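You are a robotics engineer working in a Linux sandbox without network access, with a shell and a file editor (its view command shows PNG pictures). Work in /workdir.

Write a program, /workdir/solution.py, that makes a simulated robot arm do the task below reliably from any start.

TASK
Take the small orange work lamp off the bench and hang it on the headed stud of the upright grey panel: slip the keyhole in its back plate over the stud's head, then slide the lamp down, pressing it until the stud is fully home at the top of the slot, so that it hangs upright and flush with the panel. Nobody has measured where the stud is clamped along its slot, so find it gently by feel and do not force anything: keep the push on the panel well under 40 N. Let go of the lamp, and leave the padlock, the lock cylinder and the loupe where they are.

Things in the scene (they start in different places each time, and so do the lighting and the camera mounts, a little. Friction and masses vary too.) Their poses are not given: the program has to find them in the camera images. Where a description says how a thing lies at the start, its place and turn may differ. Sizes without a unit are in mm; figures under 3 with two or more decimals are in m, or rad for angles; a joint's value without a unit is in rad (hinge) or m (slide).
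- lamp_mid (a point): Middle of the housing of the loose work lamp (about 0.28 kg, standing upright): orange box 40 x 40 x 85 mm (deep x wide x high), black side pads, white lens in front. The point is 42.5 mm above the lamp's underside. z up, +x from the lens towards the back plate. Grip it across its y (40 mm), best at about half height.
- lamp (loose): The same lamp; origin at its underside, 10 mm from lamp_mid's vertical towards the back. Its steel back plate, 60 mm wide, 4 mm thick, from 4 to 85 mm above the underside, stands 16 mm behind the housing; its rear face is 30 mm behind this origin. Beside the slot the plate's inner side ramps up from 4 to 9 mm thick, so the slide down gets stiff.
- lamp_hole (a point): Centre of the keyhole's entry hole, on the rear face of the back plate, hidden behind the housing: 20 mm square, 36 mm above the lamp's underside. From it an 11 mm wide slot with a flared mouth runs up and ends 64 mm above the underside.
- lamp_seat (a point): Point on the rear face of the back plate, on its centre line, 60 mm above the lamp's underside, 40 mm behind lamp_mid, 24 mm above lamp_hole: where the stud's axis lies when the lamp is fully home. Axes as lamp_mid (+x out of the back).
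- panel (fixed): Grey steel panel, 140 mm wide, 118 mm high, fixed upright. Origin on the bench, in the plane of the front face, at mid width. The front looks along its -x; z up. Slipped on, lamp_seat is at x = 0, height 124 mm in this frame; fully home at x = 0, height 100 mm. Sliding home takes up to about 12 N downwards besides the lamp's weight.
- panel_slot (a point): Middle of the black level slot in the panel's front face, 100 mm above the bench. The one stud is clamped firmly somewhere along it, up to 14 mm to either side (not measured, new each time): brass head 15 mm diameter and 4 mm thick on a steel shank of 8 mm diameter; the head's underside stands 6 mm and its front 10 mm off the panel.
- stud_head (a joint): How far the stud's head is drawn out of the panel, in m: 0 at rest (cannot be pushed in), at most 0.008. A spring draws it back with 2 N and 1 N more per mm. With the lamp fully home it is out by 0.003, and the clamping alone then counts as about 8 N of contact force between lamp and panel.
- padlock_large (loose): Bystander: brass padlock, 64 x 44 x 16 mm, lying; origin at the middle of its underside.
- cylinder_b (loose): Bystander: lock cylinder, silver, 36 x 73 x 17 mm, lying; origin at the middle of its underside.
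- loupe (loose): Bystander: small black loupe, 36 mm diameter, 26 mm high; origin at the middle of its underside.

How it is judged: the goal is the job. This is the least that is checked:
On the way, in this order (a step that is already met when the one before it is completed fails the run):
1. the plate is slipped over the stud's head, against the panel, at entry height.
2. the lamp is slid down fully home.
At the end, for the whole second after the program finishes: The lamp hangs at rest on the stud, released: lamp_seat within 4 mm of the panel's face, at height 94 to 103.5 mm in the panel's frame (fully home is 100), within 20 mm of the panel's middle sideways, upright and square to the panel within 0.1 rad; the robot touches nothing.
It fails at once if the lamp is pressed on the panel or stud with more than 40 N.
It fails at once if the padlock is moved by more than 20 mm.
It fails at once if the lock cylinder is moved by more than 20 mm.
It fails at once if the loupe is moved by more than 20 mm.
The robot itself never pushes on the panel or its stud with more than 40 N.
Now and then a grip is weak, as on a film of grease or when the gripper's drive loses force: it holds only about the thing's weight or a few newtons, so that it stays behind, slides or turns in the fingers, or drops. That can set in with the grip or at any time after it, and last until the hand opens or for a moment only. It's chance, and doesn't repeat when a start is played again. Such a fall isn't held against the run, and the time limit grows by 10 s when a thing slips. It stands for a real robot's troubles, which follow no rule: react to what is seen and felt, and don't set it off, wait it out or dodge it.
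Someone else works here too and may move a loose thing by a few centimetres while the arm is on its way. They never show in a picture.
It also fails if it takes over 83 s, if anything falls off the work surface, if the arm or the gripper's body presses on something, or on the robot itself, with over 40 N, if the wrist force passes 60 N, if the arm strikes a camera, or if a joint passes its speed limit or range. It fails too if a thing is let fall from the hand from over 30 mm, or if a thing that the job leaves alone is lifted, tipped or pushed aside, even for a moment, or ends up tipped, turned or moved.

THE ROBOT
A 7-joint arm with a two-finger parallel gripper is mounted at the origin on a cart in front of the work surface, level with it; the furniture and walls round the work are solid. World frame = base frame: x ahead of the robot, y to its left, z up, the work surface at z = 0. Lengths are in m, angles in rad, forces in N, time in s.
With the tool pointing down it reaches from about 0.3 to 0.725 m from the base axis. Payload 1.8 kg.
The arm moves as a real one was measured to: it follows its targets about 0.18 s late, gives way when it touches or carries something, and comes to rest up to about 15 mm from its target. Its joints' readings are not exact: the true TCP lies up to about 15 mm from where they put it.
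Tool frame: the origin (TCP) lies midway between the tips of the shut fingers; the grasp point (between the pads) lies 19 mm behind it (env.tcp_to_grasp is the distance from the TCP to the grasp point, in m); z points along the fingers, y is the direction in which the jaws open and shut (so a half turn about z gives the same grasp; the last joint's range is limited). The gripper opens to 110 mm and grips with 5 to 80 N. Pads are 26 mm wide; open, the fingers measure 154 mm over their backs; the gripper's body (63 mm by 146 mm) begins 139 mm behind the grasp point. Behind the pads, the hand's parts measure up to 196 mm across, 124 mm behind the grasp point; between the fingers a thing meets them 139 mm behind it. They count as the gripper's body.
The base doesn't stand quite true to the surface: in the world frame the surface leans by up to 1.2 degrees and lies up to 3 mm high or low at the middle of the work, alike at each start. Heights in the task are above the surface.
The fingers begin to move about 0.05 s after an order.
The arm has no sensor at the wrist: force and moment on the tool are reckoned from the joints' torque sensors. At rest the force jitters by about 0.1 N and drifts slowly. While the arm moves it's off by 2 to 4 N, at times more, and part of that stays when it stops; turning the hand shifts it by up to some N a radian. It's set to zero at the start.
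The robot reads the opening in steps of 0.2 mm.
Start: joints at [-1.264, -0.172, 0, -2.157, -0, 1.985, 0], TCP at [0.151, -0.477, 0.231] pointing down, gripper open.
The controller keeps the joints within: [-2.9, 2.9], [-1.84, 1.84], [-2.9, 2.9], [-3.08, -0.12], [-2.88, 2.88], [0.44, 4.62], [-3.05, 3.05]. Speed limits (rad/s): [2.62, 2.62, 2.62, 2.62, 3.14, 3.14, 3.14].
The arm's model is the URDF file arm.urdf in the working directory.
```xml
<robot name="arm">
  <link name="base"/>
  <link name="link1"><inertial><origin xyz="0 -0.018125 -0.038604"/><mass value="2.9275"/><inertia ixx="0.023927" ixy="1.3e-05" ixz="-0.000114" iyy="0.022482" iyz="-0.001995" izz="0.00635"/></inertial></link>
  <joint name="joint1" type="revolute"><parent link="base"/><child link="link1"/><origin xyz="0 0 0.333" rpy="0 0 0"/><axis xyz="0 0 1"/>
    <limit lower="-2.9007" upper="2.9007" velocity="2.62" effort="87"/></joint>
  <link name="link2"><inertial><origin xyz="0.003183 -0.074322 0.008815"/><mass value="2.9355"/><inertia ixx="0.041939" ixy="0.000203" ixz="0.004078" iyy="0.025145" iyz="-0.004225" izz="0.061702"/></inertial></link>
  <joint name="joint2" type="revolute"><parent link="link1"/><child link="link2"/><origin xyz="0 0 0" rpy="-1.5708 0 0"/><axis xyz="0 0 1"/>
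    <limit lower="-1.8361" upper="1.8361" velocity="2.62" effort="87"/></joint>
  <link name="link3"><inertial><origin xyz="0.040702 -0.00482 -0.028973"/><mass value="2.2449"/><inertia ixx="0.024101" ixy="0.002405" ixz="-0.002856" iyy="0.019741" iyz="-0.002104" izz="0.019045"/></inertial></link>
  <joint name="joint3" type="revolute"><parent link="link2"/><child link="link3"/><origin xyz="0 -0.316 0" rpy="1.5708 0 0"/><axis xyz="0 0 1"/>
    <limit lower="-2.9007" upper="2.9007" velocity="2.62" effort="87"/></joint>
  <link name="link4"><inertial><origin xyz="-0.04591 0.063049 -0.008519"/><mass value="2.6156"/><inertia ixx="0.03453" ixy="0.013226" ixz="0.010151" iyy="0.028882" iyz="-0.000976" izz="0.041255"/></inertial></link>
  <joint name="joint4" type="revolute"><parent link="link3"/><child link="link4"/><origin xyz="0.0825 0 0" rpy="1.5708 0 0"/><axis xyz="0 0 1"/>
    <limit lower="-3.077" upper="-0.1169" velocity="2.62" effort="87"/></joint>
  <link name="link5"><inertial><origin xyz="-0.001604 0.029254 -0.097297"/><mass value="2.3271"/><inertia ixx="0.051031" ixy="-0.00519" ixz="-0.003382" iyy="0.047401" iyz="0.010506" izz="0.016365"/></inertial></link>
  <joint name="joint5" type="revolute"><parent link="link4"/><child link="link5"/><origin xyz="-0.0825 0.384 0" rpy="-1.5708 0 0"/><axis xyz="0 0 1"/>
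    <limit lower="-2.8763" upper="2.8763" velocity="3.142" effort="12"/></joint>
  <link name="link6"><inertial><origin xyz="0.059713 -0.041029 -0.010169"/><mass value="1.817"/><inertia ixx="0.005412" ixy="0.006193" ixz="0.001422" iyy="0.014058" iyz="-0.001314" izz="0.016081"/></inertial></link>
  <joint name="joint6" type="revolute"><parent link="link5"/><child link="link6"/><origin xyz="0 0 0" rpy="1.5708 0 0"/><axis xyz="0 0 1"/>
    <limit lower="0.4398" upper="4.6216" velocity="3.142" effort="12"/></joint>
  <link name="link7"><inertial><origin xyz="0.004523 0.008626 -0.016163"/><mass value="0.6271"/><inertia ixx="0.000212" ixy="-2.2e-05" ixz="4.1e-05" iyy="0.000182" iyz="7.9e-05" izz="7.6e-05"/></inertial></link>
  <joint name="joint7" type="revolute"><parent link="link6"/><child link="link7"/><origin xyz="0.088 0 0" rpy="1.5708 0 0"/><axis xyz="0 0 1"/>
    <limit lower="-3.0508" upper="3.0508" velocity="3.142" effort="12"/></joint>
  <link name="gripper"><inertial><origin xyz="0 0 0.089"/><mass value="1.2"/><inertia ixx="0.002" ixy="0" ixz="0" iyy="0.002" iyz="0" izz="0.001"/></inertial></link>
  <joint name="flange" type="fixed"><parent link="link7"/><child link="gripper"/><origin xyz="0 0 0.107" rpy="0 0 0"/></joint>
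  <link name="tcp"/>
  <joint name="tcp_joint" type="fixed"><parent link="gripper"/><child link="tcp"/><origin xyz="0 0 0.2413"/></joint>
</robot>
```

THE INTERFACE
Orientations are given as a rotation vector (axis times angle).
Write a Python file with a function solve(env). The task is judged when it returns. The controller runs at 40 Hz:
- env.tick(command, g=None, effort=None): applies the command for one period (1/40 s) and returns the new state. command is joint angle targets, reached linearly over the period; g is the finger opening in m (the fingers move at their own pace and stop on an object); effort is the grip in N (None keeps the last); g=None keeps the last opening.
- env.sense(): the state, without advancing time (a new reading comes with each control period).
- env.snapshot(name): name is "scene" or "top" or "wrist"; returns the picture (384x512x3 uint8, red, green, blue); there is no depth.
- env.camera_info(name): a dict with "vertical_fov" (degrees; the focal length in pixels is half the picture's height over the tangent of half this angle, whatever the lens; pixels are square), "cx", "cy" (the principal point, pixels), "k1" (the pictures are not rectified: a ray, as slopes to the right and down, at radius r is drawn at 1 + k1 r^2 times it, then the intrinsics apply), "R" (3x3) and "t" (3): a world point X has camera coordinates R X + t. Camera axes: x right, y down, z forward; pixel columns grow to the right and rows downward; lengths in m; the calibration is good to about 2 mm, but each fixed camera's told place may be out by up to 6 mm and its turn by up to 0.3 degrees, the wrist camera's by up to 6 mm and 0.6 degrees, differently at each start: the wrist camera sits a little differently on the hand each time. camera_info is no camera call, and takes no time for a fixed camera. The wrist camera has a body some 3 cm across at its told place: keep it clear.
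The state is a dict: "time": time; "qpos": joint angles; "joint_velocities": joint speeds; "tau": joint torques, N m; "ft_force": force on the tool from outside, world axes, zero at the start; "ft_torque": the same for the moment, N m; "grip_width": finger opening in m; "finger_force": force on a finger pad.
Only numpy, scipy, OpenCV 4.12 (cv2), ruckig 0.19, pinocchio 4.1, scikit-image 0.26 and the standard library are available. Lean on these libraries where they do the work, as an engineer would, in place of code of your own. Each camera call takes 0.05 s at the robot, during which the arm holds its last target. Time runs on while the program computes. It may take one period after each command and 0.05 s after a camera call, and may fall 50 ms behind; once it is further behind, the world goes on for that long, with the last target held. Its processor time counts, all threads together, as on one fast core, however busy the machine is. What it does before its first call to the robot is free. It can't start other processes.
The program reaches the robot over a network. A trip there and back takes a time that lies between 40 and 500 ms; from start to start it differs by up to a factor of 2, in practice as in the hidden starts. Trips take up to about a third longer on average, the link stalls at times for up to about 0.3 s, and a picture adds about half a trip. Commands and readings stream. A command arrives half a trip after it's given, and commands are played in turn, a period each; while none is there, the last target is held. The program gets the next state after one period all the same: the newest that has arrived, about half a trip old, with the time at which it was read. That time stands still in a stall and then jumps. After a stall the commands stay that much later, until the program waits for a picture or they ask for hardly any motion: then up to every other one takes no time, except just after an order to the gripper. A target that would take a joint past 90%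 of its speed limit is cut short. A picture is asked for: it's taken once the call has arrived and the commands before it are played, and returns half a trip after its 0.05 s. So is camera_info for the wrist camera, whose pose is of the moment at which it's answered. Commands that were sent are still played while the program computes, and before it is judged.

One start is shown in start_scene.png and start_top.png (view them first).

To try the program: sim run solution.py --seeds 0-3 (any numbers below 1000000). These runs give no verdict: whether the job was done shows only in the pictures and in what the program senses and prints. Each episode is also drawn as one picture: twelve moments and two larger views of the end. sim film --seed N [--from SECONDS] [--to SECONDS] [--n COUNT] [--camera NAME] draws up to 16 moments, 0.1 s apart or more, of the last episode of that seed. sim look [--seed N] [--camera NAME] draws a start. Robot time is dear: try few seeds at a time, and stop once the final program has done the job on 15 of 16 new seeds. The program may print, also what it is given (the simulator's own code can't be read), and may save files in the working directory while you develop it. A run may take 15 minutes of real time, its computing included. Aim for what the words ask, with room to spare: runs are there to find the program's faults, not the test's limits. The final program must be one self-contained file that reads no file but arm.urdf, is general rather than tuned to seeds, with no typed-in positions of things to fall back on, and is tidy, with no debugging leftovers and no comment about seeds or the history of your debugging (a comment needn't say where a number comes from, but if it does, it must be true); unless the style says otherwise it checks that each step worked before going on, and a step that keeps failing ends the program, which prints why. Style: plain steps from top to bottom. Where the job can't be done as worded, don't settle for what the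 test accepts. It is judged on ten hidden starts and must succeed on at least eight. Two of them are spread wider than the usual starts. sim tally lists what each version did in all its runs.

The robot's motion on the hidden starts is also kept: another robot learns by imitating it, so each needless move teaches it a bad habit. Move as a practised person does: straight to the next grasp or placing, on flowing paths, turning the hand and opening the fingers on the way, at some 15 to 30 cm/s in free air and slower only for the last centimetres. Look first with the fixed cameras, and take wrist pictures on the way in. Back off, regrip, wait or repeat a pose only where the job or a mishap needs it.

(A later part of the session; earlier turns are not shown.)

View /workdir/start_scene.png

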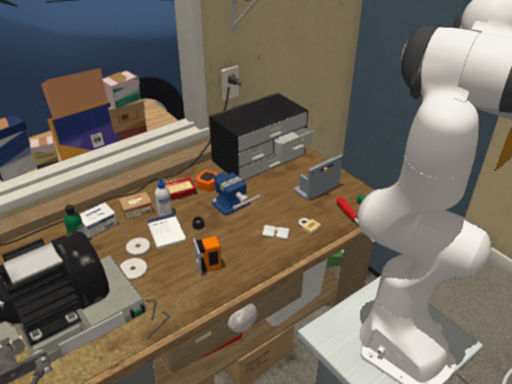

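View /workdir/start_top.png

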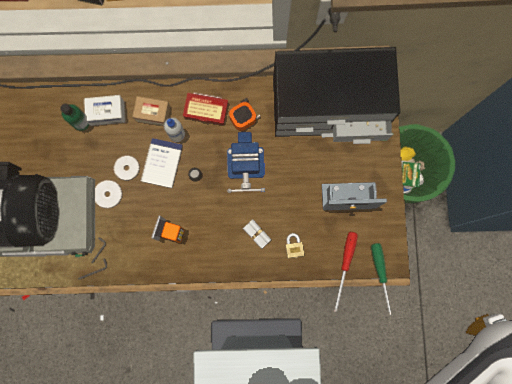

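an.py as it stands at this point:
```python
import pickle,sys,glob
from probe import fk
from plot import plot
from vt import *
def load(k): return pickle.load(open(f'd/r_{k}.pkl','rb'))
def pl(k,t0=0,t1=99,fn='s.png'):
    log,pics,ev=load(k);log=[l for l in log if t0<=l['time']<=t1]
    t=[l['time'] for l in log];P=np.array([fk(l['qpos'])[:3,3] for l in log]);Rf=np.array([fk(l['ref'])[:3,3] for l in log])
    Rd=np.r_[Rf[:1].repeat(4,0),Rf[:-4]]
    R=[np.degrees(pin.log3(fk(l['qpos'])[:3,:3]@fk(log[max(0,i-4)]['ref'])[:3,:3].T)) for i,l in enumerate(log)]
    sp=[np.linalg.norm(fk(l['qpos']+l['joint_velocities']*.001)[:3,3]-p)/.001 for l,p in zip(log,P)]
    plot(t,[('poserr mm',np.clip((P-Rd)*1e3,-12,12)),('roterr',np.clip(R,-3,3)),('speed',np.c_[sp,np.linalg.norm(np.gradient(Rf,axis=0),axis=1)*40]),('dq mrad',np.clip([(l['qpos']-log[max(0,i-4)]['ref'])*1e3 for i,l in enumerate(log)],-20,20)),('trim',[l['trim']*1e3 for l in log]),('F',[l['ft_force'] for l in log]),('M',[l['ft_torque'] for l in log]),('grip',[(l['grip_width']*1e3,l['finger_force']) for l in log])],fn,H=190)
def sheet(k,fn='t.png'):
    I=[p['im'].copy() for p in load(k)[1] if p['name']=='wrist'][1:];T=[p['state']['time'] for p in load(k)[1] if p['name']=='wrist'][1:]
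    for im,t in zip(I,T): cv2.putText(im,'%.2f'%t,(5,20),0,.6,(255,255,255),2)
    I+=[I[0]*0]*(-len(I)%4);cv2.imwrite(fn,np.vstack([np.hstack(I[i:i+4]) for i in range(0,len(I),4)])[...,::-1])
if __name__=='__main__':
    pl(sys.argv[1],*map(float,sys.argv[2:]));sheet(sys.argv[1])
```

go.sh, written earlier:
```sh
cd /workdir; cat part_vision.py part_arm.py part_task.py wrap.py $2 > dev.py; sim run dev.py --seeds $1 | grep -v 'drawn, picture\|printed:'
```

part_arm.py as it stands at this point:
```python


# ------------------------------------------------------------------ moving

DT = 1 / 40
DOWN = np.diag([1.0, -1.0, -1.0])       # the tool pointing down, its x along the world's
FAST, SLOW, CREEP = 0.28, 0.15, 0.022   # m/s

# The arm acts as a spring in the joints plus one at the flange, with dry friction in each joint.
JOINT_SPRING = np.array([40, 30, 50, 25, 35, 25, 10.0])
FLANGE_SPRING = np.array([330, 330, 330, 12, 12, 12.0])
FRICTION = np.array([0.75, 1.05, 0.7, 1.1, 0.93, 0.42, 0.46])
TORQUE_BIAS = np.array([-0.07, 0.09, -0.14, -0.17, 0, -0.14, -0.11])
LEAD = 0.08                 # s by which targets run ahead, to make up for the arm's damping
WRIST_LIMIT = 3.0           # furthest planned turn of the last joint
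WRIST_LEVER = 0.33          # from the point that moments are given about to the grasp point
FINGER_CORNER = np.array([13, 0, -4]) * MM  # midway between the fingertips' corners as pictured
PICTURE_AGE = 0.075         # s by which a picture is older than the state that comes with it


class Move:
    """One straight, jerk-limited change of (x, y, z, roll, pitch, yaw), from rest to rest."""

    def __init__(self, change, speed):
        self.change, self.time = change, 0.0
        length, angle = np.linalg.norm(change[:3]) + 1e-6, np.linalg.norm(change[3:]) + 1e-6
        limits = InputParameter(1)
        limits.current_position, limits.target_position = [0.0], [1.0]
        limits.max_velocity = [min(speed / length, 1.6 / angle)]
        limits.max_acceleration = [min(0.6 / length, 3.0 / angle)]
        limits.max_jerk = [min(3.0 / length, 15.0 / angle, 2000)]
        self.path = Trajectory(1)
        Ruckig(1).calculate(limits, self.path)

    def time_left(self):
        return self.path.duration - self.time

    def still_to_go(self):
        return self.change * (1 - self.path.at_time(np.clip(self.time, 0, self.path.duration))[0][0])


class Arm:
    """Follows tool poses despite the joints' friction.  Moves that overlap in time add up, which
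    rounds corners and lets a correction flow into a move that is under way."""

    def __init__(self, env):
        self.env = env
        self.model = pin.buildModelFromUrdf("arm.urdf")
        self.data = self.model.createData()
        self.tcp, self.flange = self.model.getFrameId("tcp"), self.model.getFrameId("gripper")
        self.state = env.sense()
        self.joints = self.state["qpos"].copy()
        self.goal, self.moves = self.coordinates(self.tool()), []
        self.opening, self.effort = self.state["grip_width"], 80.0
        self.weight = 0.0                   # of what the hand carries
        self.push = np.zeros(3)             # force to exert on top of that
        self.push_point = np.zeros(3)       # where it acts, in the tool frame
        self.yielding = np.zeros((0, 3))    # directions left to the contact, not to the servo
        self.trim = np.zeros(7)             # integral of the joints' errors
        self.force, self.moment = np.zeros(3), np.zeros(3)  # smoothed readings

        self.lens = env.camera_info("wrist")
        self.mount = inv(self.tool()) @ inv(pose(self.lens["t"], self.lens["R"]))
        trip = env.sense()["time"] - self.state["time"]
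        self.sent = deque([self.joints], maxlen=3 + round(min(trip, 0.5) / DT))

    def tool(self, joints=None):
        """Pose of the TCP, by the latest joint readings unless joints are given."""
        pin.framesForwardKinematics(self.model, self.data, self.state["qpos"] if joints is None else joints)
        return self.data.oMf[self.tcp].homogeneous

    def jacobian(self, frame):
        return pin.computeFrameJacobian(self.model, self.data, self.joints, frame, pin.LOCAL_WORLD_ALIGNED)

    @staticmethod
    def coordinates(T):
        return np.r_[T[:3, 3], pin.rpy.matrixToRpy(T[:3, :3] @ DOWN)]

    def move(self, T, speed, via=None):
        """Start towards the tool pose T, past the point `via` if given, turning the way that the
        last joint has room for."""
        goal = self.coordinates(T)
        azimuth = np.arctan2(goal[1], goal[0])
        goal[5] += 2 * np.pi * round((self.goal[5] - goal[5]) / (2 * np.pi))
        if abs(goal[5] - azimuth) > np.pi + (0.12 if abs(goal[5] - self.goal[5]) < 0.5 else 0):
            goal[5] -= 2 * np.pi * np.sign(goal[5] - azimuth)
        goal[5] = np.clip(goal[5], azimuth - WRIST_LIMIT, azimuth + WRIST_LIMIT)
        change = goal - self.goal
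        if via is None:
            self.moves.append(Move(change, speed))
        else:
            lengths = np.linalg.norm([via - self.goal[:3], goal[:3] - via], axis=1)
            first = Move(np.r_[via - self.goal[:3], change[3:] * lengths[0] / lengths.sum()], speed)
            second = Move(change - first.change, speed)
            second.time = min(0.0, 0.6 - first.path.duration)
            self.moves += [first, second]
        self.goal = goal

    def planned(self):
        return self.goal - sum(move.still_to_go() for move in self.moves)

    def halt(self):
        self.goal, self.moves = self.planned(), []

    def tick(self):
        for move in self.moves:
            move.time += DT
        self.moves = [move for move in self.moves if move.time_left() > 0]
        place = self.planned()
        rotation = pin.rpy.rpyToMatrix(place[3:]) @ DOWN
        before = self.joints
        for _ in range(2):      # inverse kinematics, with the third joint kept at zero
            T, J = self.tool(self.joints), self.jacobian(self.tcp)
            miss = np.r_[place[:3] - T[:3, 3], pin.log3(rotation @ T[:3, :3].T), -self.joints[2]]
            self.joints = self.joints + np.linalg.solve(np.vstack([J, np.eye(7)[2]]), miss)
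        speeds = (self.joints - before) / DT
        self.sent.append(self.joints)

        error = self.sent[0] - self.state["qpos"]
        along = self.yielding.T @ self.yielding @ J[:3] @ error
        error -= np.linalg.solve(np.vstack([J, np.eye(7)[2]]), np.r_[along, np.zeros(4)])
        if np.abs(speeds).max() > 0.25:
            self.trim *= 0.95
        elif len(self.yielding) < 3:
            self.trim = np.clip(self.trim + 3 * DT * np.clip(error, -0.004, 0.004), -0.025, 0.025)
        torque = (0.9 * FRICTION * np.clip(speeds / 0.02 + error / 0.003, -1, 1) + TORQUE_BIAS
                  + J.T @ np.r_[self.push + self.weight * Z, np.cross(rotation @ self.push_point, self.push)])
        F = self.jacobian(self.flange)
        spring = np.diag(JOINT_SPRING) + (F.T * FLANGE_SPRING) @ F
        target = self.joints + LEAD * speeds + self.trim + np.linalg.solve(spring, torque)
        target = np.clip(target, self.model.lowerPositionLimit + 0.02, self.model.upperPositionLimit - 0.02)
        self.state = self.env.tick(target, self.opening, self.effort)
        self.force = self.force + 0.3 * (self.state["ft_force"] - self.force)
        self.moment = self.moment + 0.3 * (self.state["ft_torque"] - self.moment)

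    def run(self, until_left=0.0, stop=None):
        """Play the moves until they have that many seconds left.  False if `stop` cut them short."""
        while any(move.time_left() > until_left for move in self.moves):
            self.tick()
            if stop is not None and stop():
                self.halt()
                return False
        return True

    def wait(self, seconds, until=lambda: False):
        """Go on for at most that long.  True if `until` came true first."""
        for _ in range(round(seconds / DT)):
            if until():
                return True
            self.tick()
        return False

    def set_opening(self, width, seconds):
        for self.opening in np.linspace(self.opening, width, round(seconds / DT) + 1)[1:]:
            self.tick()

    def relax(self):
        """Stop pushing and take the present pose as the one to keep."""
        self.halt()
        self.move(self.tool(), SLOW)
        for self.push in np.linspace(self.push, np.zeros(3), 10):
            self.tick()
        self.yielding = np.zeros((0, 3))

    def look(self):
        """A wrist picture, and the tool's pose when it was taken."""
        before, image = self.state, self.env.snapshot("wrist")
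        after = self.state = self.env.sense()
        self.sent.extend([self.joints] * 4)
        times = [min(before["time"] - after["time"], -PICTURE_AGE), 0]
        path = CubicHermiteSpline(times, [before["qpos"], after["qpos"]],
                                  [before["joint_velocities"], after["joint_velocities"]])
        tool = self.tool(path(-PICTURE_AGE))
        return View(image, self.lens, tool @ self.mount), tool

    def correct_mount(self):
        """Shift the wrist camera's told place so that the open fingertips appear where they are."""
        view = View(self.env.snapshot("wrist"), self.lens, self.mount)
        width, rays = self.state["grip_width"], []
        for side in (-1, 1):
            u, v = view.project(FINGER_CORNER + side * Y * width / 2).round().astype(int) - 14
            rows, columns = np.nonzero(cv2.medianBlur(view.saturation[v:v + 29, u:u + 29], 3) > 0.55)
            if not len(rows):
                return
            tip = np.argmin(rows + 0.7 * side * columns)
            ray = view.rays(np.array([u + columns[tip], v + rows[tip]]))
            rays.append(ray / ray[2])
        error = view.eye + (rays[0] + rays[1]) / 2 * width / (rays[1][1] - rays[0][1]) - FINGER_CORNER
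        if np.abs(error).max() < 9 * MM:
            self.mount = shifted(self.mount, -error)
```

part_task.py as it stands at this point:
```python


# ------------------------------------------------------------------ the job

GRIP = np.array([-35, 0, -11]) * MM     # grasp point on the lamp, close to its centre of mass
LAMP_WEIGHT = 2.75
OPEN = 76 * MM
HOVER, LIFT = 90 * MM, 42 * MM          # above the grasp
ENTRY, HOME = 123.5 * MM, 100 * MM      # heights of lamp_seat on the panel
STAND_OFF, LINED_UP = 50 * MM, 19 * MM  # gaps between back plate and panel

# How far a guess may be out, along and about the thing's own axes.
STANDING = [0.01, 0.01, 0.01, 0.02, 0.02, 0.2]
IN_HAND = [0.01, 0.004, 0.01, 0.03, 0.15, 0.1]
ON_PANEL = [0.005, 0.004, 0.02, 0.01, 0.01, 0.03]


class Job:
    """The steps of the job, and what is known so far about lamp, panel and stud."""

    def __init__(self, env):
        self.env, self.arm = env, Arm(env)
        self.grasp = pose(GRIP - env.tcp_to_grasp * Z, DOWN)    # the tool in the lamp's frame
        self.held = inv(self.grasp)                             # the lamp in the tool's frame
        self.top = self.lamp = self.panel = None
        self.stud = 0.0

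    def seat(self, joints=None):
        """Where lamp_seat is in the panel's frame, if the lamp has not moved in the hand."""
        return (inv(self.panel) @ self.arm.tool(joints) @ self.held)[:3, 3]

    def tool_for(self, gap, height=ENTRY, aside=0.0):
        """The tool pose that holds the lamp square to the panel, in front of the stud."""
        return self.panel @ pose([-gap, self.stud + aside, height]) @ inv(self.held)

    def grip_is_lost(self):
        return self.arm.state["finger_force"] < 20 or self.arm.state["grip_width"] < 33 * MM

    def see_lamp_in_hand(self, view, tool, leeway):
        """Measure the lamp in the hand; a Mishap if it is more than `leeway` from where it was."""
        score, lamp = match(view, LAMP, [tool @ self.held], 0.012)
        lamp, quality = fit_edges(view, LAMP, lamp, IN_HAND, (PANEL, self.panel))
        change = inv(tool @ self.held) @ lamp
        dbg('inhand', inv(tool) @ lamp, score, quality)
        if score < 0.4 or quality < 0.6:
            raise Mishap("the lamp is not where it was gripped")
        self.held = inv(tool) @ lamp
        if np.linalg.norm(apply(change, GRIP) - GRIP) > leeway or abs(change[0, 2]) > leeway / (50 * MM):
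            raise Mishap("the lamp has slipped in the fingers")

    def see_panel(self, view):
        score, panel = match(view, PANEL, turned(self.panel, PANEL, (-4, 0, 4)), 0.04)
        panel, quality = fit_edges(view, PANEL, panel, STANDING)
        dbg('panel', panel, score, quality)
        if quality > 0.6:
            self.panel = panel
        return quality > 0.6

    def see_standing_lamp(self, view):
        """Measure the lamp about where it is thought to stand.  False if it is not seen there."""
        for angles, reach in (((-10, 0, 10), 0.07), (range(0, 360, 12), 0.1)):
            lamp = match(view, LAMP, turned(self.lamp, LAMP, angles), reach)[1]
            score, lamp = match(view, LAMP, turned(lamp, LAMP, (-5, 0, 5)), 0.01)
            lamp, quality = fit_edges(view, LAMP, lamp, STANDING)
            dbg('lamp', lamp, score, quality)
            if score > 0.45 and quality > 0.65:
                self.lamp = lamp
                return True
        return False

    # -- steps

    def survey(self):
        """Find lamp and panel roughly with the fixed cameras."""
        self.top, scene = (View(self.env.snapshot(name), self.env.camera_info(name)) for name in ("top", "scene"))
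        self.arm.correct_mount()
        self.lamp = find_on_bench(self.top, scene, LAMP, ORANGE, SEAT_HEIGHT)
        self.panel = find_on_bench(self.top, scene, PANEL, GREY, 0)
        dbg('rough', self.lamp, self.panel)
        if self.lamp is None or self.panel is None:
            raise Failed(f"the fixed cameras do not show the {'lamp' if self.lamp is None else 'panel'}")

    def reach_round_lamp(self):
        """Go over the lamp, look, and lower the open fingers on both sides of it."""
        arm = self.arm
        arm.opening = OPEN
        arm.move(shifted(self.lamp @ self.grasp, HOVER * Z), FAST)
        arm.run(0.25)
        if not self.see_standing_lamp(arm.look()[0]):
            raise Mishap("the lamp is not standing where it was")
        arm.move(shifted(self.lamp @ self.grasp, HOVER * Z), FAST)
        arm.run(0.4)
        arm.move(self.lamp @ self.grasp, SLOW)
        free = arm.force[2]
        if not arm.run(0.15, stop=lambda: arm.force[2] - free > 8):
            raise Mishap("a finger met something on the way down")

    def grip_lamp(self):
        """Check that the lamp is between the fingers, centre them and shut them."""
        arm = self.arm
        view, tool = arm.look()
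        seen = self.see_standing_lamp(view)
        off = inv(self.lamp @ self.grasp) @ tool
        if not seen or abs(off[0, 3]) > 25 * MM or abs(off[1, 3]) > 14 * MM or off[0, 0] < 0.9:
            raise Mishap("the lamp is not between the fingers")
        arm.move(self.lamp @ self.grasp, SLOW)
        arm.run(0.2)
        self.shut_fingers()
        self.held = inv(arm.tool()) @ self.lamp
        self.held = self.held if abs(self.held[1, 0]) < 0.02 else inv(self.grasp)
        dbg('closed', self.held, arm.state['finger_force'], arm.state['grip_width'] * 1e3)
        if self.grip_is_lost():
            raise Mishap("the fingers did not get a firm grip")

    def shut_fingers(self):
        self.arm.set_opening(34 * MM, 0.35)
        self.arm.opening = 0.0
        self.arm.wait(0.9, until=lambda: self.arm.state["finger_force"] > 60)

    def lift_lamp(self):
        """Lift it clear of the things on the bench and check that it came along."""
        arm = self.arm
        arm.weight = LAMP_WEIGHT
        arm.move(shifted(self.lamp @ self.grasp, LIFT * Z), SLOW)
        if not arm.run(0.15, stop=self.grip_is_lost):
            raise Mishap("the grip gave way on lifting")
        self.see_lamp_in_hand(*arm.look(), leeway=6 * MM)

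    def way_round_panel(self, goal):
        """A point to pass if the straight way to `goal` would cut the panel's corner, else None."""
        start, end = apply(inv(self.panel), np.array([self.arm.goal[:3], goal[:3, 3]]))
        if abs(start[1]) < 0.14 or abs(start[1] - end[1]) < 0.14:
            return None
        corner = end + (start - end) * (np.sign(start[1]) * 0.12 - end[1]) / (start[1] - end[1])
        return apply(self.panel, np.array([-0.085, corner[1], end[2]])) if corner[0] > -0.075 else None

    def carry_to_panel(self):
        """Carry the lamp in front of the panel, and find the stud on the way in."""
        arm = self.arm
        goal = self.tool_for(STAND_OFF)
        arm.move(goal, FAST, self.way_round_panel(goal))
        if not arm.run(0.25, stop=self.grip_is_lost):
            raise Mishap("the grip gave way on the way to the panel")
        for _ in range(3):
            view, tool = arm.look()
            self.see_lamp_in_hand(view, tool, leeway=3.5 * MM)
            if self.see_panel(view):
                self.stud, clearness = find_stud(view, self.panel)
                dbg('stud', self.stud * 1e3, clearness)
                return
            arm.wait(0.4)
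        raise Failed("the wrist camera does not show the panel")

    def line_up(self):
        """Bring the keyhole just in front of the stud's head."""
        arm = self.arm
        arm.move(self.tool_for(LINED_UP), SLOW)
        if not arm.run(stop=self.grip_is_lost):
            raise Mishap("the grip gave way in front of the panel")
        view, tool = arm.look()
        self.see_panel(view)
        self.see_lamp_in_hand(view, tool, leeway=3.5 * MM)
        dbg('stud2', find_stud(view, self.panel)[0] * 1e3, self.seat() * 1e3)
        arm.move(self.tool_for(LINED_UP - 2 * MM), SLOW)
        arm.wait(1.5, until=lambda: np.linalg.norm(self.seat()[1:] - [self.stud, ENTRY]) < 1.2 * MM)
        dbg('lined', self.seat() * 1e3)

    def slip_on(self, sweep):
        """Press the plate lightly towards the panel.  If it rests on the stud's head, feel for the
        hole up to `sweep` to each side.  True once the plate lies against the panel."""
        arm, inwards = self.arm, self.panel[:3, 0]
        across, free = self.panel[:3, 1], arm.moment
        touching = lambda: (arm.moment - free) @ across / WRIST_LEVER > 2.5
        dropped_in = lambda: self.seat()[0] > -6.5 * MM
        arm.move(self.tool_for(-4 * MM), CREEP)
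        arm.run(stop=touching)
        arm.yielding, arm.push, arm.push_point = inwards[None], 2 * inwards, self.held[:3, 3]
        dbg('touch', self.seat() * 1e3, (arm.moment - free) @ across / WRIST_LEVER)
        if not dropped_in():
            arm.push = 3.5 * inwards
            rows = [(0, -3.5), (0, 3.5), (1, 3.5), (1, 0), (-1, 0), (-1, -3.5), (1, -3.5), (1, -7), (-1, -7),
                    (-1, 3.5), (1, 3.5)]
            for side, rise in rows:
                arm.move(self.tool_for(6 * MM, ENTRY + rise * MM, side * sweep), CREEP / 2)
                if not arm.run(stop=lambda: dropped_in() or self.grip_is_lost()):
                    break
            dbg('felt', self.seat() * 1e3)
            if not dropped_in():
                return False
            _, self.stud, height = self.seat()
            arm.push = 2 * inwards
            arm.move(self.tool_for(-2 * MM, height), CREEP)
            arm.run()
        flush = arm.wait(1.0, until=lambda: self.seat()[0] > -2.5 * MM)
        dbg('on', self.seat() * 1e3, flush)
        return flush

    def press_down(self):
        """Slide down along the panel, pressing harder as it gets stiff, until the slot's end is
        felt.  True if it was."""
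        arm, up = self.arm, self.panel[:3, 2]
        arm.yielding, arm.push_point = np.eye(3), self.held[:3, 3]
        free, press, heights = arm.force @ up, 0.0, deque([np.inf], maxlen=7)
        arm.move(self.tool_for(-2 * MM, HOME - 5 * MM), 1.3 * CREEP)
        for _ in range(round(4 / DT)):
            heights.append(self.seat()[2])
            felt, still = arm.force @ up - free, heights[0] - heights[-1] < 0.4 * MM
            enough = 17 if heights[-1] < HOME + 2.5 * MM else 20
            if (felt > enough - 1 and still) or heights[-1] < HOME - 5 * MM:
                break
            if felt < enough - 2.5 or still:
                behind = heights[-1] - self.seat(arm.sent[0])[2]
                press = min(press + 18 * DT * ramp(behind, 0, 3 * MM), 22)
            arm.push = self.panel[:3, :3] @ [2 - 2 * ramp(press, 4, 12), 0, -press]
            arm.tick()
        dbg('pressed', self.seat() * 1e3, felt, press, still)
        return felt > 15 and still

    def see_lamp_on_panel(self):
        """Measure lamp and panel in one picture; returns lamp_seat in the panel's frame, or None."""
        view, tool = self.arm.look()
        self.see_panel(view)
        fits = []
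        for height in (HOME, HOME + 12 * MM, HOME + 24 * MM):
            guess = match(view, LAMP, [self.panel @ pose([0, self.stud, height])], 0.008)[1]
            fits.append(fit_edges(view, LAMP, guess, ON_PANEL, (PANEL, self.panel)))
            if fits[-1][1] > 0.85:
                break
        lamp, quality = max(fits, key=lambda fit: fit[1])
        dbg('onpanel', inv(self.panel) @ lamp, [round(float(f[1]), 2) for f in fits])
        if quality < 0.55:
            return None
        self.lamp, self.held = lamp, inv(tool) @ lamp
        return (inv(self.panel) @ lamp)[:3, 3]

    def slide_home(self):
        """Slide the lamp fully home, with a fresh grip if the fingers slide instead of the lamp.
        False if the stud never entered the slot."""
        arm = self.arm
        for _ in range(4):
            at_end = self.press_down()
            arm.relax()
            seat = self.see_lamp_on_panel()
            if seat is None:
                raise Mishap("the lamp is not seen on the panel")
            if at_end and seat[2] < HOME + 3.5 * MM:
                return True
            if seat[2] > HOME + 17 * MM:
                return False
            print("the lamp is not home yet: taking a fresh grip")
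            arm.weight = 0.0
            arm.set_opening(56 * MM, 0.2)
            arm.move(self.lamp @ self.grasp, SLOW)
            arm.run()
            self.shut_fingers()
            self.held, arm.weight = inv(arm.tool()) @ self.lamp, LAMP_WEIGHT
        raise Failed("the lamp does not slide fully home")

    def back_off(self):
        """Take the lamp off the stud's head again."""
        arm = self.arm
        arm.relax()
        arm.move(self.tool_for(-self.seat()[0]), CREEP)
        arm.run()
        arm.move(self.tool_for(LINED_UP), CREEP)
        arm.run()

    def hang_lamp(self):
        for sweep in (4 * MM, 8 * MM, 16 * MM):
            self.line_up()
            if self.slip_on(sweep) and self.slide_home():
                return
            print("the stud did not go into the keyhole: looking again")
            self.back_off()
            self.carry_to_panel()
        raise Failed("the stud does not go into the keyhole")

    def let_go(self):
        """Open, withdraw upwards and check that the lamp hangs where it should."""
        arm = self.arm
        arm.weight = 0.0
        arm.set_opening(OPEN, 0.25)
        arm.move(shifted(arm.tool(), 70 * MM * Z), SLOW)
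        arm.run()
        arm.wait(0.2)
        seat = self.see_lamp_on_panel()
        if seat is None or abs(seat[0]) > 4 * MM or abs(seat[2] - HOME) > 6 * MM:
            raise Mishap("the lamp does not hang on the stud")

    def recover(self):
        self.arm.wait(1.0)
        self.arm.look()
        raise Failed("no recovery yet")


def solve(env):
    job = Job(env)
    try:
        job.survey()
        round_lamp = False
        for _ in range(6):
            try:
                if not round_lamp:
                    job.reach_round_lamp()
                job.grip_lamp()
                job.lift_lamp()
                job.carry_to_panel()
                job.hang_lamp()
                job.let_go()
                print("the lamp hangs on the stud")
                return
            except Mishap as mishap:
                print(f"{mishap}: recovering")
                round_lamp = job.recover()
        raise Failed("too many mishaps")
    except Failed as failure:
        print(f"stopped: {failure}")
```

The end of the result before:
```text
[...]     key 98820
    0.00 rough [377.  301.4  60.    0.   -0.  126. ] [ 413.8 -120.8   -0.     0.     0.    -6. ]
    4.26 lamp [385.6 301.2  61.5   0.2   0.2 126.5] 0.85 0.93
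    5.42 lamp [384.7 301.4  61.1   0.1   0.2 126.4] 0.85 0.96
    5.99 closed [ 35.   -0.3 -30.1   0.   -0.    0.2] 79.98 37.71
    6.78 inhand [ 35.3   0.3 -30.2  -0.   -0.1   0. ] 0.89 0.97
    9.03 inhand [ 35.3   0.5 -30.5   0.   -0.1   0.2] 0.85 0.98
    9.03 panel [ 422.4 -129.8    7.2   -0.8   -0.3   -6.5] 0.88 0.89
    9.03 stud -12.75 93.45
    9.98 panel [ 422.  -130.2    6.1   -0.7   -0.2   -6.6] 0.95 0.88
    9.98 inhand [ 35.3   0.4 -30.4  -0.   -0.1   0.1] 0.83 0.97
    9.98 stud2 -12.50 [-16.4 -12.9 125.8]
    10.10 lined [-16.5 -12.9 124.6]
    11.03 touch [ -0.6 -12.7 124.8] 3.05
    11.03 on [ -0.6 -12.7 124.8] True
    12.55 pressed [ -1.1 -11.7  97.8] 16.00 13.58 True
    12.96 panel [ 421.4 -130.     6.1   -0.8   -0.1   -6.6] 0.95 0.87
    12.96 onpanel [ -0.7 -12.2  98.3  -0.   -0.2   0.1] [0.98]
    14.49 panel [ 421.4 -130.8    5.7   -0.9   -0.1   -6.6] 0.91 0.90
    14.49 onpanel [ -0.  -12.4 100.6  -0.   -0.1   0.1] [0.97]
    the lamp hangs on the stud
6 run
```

```bash
cd /workdir; python3 an.py 03745 9.5 15.5; python3 - <<'E'
from an import *
for k in ('32738','03745','04675'):
    log,pics,ev=load(k)
    for p in pics:
        if 'n' in p:
            n=p['n'];print(k,[round(l['time'],3) for l in log[n-4:n]],round(p['state']['time'],3),[round(l['time'],3) for l in log[n:n+4]])
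E
```

View /workdir/s.png

```text
32738 [3.842, 3.858, 3.892, 3.917] 4.208 [4.225, 4.25, 4.275, 4.3]
32738 [5.308, 5.325, 5.35, 5.375] 5.5 [5.525, 5.558, 5.575, 5.6]
32738 [6.925, 6.95, 6.975, 7.0] 7.133 [7.15, 7.175, 7.208, 7.233]
32738 [9.3, 9.325, 9.35, 9.375] 9.517 [9.533, 9.567, 9.583, 9.608]
32738 [10.233, 10.258, 10.292, 10.308] 10.442 [10.467, 10.492, 10.517, 10.55]
32738 [13.767, 13.8, 13.825, 13.842] 13.967 [13.992, 14.017, 14.042, 14.075]
32738 [15.267, 15.3, 15.325, 15.342] 15.475 []
03745 [4.358, 4.383, 4.417, 4.442] 4.583 [4.608, 4.642, 4.667, 4.683]
03745 [5.442, 5.467, 5.492, 5.508] 5.667 [5.692, 5.725, 5.742, 5.767]
03745 [6.8, 6.817, 6.842, 6.875] 7.025 [7.05, 7.067, 7.092, 7.117]
03745 [9.617, 9.65, 9.675, 9.692] 9.883 [9.908, 9.933, 9.958, 9.983]
03745 [10.567, 10.592, 10.608, 10.642] 10.792 [10.808, 10.833, 10.858, 10.892]
03745 [14.467, 14.492, 14.508, 14.542] 14.7 [14.725, 14.742, 14.775, 14.792]
03745 [16.0, 16.017, 16.042, 16.075] 16.217 []
04675 [4.108, 4.133, 4.158, 4.183] 4.3 [4.325, 4.35, 4.375, 4.408]
04675 [5.4, 5.433, 5.45, 5.475] 5.608 [5.633, 5.658, 5.675, 5.7]
04675 [6.75, 6.775, 6.808, 6.825] 6.958 [6.992, 7.008, 7.033, 7.058]
04675 [9.617, 9.633, 9.667, 9.692] 9.883 [9.9, 9.925, 9.958, 9.983]
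04675 [10.583, 10.608, 10.625, 10.65] 10.783 [10.808, 10.825, 10.858, 10.883]
04675 [14.15, 14.183, 14.208, 14.233] 14.425 [14.442, 14.467, 14.492, 14.525]
04675 [15.725, 15.75, 15.767, 15.8] 15.917 []
```

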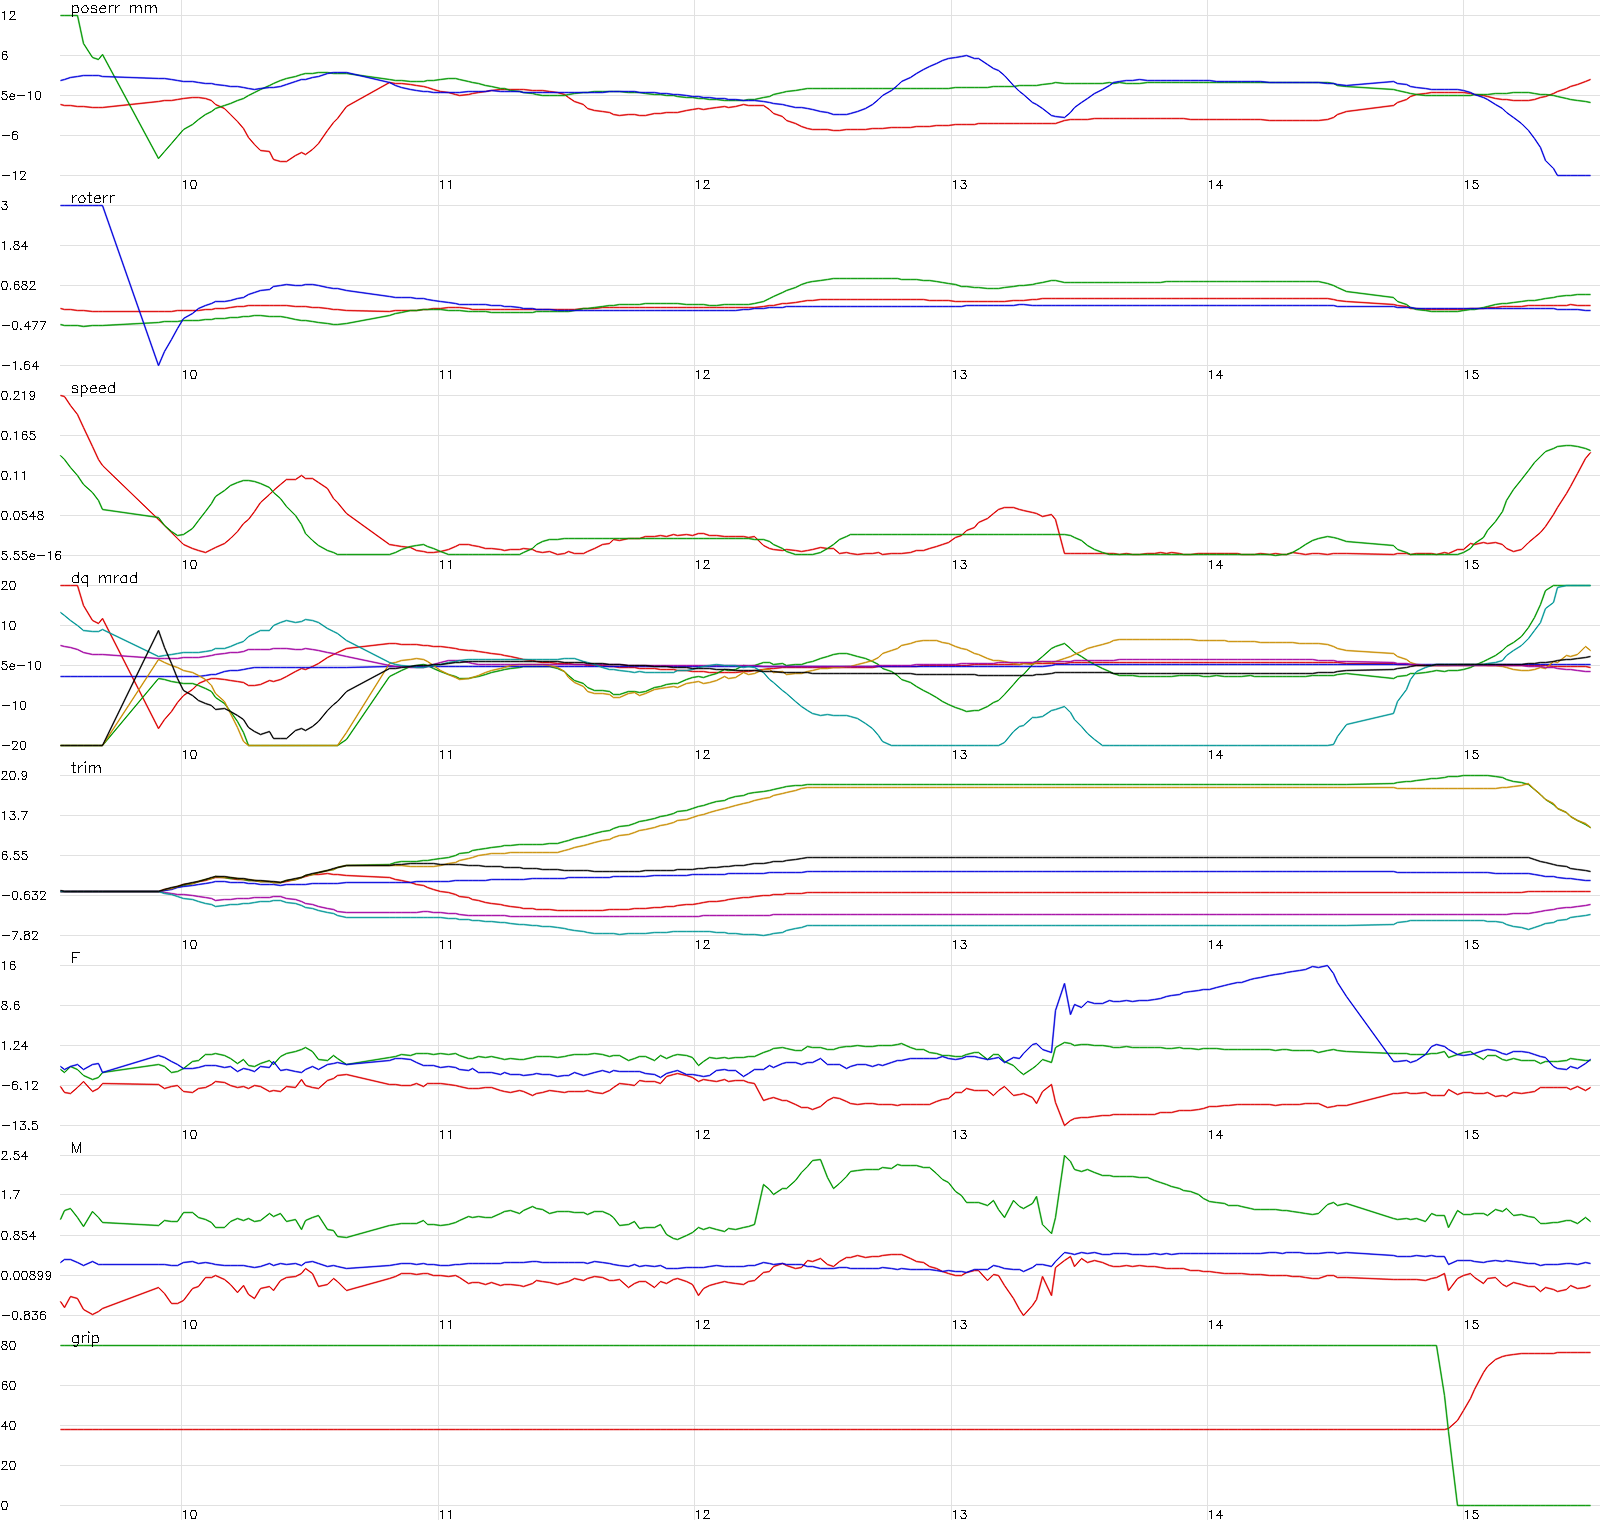

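```bash
cd /workdir; cat > ed.py <<'E'
class Ed:
    def __init__(s,f): s.f=f;s.s=open(f).read()
    def rep(s,a,b):
        assert s.s.count(a)==1,(s.s.count(a),a);s.s=s.s.replace(a,b);return s
    def between(s,a,b,c):
        i=s.s.index(a);j=s.s.index(b,i) if b else len(s.s);s.s=s.s[:i]+c+s.s[j:];return s
    def save(s): open(s.f,'w').write(s.s)
E
python3 - <<'E'
from ed import Ed
e=Ed('part_arm.py')
e.rep("PICTURE_AGE = 0.075         # s by which a picture is older than the state that comes with it\n","CAMERA_CALL = 0.05          # s\n")
e.between('''        trip = env.sense()''','''    def tool(''','''        self.picture_times, self.trip = [], 0.0     # trip: there and back over the network
        self.sent = deque([self.joints])            # recent targets; the arm is due at the oldest

''')
e.between("    def look(self):","    def correct_mount",'''    def snapshot_at_rest(self, name):
        """A picture, and from the time that it takes, how late the arm is going to be."""
        start, image = self.env.sense()["time"], self.env.snapshot(name)
        self.state = self.env.sense()
        self.picture_times.append(self.state["time"] - start)
        self.trip = np.clip((np.median(self.picture_times) - CAMERA_CALL) / 1.5, 0.04, 0.5)
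        self.sent = deque(self.sent, maxlen=6 + round(self.trip / DT))
        return image

    def look(self):
        """A wrist picture, and the tool's pose when it was taken.  If the link stalled while the
        arm moved, that pose is not known, and the picture is taken again."""
        age = 0.9 * CAMERA_CALL + self.trip / 2
        for _ in range(3):
            before, image = self.state, self.env.snapshot("wrist")
            after = self.state = self.env.sense()
            took = max(after["time"] - before["time"], age)
            self.sent.extend([self.joints] * round(took / DT))
            travel = np.linalg.norm(self.tool()[:3, 3] - self.tool(before["qpos"])[:3, 3])
            if age < took < 0.13 + 1.5 * self.trip or travel < 3 * MM:
                break
        path = CubicHermiteSpline([-took, 0], [before["qpos"], after["qpos"]],
                                  [before["joint_velocities"], after["joint_velocities"]])
        tool = self.tool(path(-age))
        return View(image, self.lens, tool @ self.mount), tool

''')
e.rep('''View(self.env.snapshot("wrist"), self.lens, self.mount)''','''View(self.snapshot_at_rest("wrist"), self.lens, self.mount)''')
e.save()
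e=Ed('part_task.py')
e.rep("self.env.snapshot(name)","self.arm.snapshot_at_rest(name)")
e.rep("ENTRY, HOME = 123.5","ENTRY, HOME = 122.5")
e.rep("dbg('rough', self.lamp, self.panel)","dbg('rough', self.lamp, self.panel, self.arm.trip*1e3)")
e.between('''        arm.move(self.lamp @ self.grasp, SLOW)
        arm.run(0.2)''','''        dbg('closed\'''','''        arm.move(self.lamp @ self.grasp, SLOW)
        short = np.angle(np.exp(1j * (heading(self.lamp) - arm.goal[5])))
        arm.run(0.2)
        self.shut_fingers()
        if abs(short) > np.radians(2.5):
            # The last joint is at its limit and the lamp sits askew: turn the lamp, grip it anew.
            twist = pose(rotation=turn(Z, short + np.sign(short) * np.radians(4)))
            arm.move(self.lamp @ self.grasp @ twist @ pose(rotation=turn(Z, short)), SLOW)
            arm.run()
            arm.wait(0.15)
            arm.set_opening(OPEN, 0.2)
            self.lamp = self.lamp @ self.grasp @ twist @ inv(self.grasp)
            return self.grip_lamp()
        self.held = inv(arm.tool()) @ self.lamp @ pose(rotation=turn(Z, -short / 2))
''')
e.rep("arm.move(self.tool_for(-4 * MM), CREEP)","arm.move(self.tool_for(-3 * MM), CREEP)")
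e.rep("press + 18 * DT * ramp(behind, 0, 3 * MM), 22)","press + 18 * DT * ramp(behind, 0, 2 * MM), 22)")
e.between("    def way_round_panel","    def carry_to_panel",'''    def way_round_panel(self, goal):
        """A point to pass if the straight way to `goal` would cut the panel's corner, else None."""
        ends = apply(inv(self.panel), np.array([self.arm.goal[:3], goal[:3, 3]]))
        near, far = sorted(ends, key=lambda end: abs(end[1]))
        if abs(far[1]) < 0.14 or near[1] * np.sign(far[1]) > 0.11:
            return None
        corner = near + (far - near) * (np.sign(far[1]) * 0.12 - near[1]) / (far[1] - near[1])
        return apply(self.panel, np.array([-0.085, corner[1], near[2]])) if corner[0] > -0.075 else None

''')
e.between("    def recover","def solve",'''    # -- after a mishap

    def free_place(self, near):
        """The nearest place with enough bare wood round it, or where the lamp last stood."""
        cell = 5 * MM
        grid = np.stack(np.meshgrid(np.arange(0.2, 0.8, cell), np.arange(-0.5, 0.5, cell), [0.0]), -1)[:, :, 0]
        pixels = self.top.project(grid)
        colour, saturation = self.top.sample(pixels), self.top.sample(pixels, self.top.saturation)
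        wood = (np.abs(saturation - 0.57) < 0.17) & (np.abs(colour[..., 1] / (colour[..., 0] + 1) - 0.74) < 0.11)
        room = cv2.distanceTransform(cv2.medianBlur(wood.astype(np.uint8), 3), cv2.DIST_L2, 5) * cell
        local = np.abs(apply(inv(self.panel), grid) - PANEL.centre)
        usable = ((room > 0.065) & (np.abs(np.linalg.norm(grid, axis=2) - 0.48) < 0.15)
                  & ((apply(inv(self.panel), grid)[..., 0] < -0.085) | (local[..., 1] > 0.16)))
        last = apply(self.lamp, GRIP)
        places = np.vstack([grid[usable][:, :2], last[:2]])
        return np.r_[places[np.linalg.norm(places - near[:2], axis=1).argmin()], last[2]]

    def set_down(self):
        """Stand the lamp on the bench, upright however it now sits in the fingers, and open them."""
        arm = self.arm
        lamp = arm.tool() @ self.held
        upright = turn(Z, np.arctan2(-lamp[0, 1], lamp[1, 1]))
        place = self.free_place(apply(lamp, GRIP))
        self.lamp = pose(place - upright @ GRIP, upright)
        dbg('setdown', lamp, self.lamp)
        if np.linalg.norm((place - apply(lamp, GRIP))[:2]) > 15 * MM:
            above = shifted(self.lamp @ inv(self.held), LIFT * Z)
            arm.move(above, FAST, self.way_round_panel(above))
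            arm.run(0.2)
        arm.move(shifted(self.lamp @ inv(self.held), -6 * MM * Z), SLOW / 3)
        arm.wait(0.2)
        free = arm.force[2]
        arm.run(stop=lambda: arm.force[2] - free > 5)
        arm.weight = 0.0
        arm.wait(0.2)
        arm.set_opening(OPEN, 0.25)

    def see_slipped_lamp(self):
        """Measure the lamp wherever it has got to between the shut fingers.  False if it is gone."""
        view, tool = self.arm.look()
        fits = []
        for slid in (0, 15 * MM, 30 * MM, 45 * MM):
            for pitch in np.radians(np.arange(-40, 41, 10)):
                guess = tool @ pose(slid * Z) @ inv(self.grasp) @ pose(GRIP, turn(Y, pitch)) @ pose(-GRIP)
                fits.append(match(view, LAMP, [guess], 0.015))
        fits = [fit_edges(view, LAMP, lamp, IN_HAND) for _, lamp in sorted(fits, key=lambda fit: -fit[0])[:3]]
        lamp, quality = max(fits, key=lambda fit: fit[1])
        dbg('slipped', inv(tool) @ lamp, quality)
        if quality > 0.55:
            self.held = inv(tool) @ lamp
        return self.arm.state["grip_width"] > 33 * MM

    def recover(self):
        """Get the lamp standing on the bench again.  True if the open fingers are still round it."""
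        arm = self.arm
        arm.halt()
        if arm.opening == 0 and self.see_slipped_lamp():
            self.set_down()
            return True
        arm.relax()
        arm.weight, arm.opening = 0.0, 110 * MM
        arm.wait(0.2)
        arm.move(pose([*arm.goal[:2], 0.2], turn(Z, arm.goal[5]) @ DOWN), FAST)
        arm.run()
        arm.wait(0.3)
        arm.look()
        raise Failed("no recovery yet")


''')
e.save()
E
bash go.sh 6-13 | grep -v 'inhand\|panel \[\|stud2\| on \[' 
```

```text
seed 6: ran (16.61 s, 0.34 s of it while the program computed)
  peaks (forces smoothed over 0.04 s; joint_speed as a share of its limit): {'wrist_N': 19.3, 'joint_speed': 0.31}
    key 81014
    0.00 rough [469.9 163.7  60.    0.   -0.  132. ] [ 477.  -252.9   -0.     0.     0.    -3. ] 55.53
    4.22 lamp [479.6 161.7  61.8   0.4   0.7 130.1] 0.86 1.00
    5.36 lamp [478.6 162.5  62.3   0.5   0.6 130.1] 0.92 0.94
    5.91 closed [ 35.6  -0.2 -27.8   0.1  -0.   -0. ] 79.98 37.71
    8.90 stud 13.50 66.73
    9.96 lined [-17.8  14.4 123. ]
    11.06 touch [ -0.6  14.6 121.1] 2.47
    12.91 pressed [-1.2 14.8 96.7] 16.31 18.12 True
    the lamp hangs on the stud
seed 7: ran (19.72 s, 0.47 s of it while the program computed)
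  peaks (forces smoothed over 0.04 s; joint_speed as a share of its limit): {'wrist_N': 16.53, 'joint_speed': 0.31}
    key 70880
    0.00 rough [498.8 261.3  60.    0.   -0.   72. ] [ 529.3 -162.4   -0.     0.     0.    -9. ] 72.20
    4.58 lamp [508.6 258.   60.2  -0.4   0.6  70.9] 0.68 0.99
    5.75 lamp [507.3 258.5  59.7  -0.4   0.6  70.9] 0.61 0.99
    6.33 closed [ 34.9  -1.4 -27.6   0.1  -0.1  -0. ] 79.83 37.71
    the grip gave way on lifting: recovering
    6.98 slipped [ 35.6   0.  -24.5   0.   -2.7  -0.5] 0.92
    6.98 setdown [508.  258.9  83.5  -0.4   3.3  71.4] [507.  258.4  60.1   0.   -0.   71.4]
    8.60 lamp [510.4 259.6  59.5  -0.4   1.3  70.9] 0.64 0.97
    9.45 closed [ 34.1   2.5 -31.4  -0.1  -0.2   0.3] 80.18 37.28
    12.58 stud -5.50 75.96
    13.61 lined [-17.5  -4.5 123.1]
    14.72 touch [ -0.7  -4.7 121.7] 2.19
    16.32 pressed [-1.2 -4.5 97.6] 16.12 14.69 True
    the lamp hangs on the stud
seed 8: ran (15.95 s, 0.32 s of it while the program computed)
  peaks (forces smoothed over 0.04 s; joint_speed as a share of its limit): {'wrist_N': 18.04, 'joint_speed': 0.34}; upsets: ['lamp was moved 16 mm at 3.7 s']
    key 28420
    0.00 rough [458.6 181.2  60.    0.   -0.   24. ] [ 474.3 -162.    -0.     0.    -0.     9. ] 72.20
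    4.33 lamp [475.7 190.6  61.7  -0.6   0.2  21.9] 0.63 0.95
    5.62 lamp [474.6 191.   61.   -0.7   0.   21.9] 0.88 0.99
    6.19 closed [ 33.2  -0.5 -28.1  -0.   -0.1   0. ] 79.93 37.71
    8.95 stud 10.75 70.14
    10.02 lined [-17.   11.4 123.3]
    11.02 touch [ -0.6  11.3 122.3] 1.02
    12.47 pressed [-0.8 12.2 97.7] 17.45 14.10 True
    the lamp hangs on the stud
seed 9: ran (16.55 s, 0.31 s of it while the program computed)
  peaks (forces smoothed over 0.04 s; joint_speed as a share of its limit): {'wrist_N': 17.33, 'joint_speed': 0.35}; upsets: ['lamp was moved 22 mm at 3.6 s']
    key 22689
    0.00 rough [431.2 237.7  60.    0.   -0.   18. ] [ 538.4 -163.7   -0.     0.    -0.     9. ] 72.20
    4.12 lamp [412.7 227.   60.4  -0.3  -0.3  18.8] 0.71 0.95
    5.44 lamp [410.6 225.3  60.3  -0.3  -0.5  18.6] 0.72 1.00
    6.07 closed [ 33.3  -0.3 -28.8  -0.   -0.    0.1] 80.00 37.71
    8.88 stud 5.75 50.83
    10.35 lined [-18.3   6.9 122.6]
    11.45 touch [ -1.    5.9 121.5] 2.27
    13.18 pressed [-1.8  6.9 97.7] 16.01 16.70 True
    the lamp hangs on the stud
seed 10: ran (16.82 s, 0.32 s of it while the program computed)
  peaks (forces smoothed over 0.04 s; joint_speed as a share of its limit): {'wrist_N': 18.15, 'joint_speed': 0.34}
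    key 32268
    0.00 rough [423.9 198.8  60.    0.   -0.   30. ] [ 496.9 -201.1   -0.     0.     0.    -9. ] 66.67
    4.23 lamp [431.4 196.   62.6  -0.    0.   31.2] 0.88 1.00
    5.87 lamp [430.4 195.3  63.2   0.   -0.   31.4] 0.88 0.99
    6.44 closed [ 34.4  -0.7 -28.7   0.   -0.1  -0.2] 79.95 37.71
    9.18 stud 0.00 71.24
    10.46 lined [-18.3   1.2 122.4]
    11.55 touch [ -0.9  -0.6 121.3] 1.81
    13.41 pressed [-1.6  0.3 97.5] 16.00 17.68 True
    the lamp hangs on the stud
seed 11: ran (17.31 s, 0.3 s of it while the program computed)
  peaks (forces smoothed over 0.04 s; joint_speed as a share of its limit): {'wrist_N': 21.4, 'joint_speed': 0.38}
    key 05837
    0.00 rough [403.4 230.4  60.    0.   -0.  162. ] [ 480.9 -163.7   -0.     0.     0.   -12. ] 50.00
    4.34 lamp [421.3 229.4  61.4  -0.    0.4 163.3] 0.88 1.00
    5.61 lamp [419.8 228.6  59.5  -0.1   0.4 163.1] 0.85 0.99
    6.21 closed [ 36.3  -0.3 -28.7   0.1  -0.    0.1] 79.94 37.71
    9.50 stud -9.25 34.45
    10.91 lined [-18.9  -9.6 123.1]
    12.01 touch [ -1.1  -8.9 120.6] 1.45
    14.01 pressed [-1.9 -7.8 97.1] 16.18 20.15 True
    the lamp hangs on the stud
seed 12: ran (13.52 s, 0.33 s of it while the program computed)
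  peaks (forces smoothed over 0.04 s; joint_speed as a share of its limit): {'wrist_N': 4.38, 'joint_speed': 0.37}
    key 91661
    0.00 rough [388.7 338.3  60.    0.   -0.   87. ] [ 450.5 -464.8   -0.     0.    -0.    90. ] 61.13
    4.58 lamp [396.3 332.9  60.8   0.2   0.1  87.1] 0.94 0.99
    5.72 lamp [395.7 332.7  61.6   0.1   0.2  87.1] 0.97 0.95
    6.28 closed [ 35.   -1.2 -27.7   0.   -0.1  -0.3] 80.82 37.71
    stopped: the wrist camera does not show the panel
seed 13: ran (18.22 s, 0.32 s of it while the program computed)
  peaks (forces smoothed over 0.04 s; joint_speed as a share of its limit): {'wrist_N': 21.27, 'joint_speed': 0.35}; upsets: ['lamp was moved 32 mm at 3.5 s']
    key 46285
    0.00 rough [ 364.2  251.    60.     0.     0.  -162. ] [ 447.6 -231.3   -0.     0.     0.    -6. ] 77.80
    4.51 lamp [ 351.7  222.2   63.1   -0.    -0.2 -164.2] 0.89 1.00
    5.94 lamp [ 351.   221.9   63.     0.    -0.2 -164.5] 0.93 0.98
    6.52 closed [ 35.8   1.2 -28.8  -0.   -0.    0.1] 79.67 37.71
    10.51 stud -12.25 35.33
    11.68 lined [-18.8 -11.7 123.3]
    12.78 touch [ -0.7 -12.2 122.2] 1.87
    14.70 pressed [ -1.6 -10.9  96.9] 16.28 21.35 True
    the lamp hangs on the stud
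8 run
```

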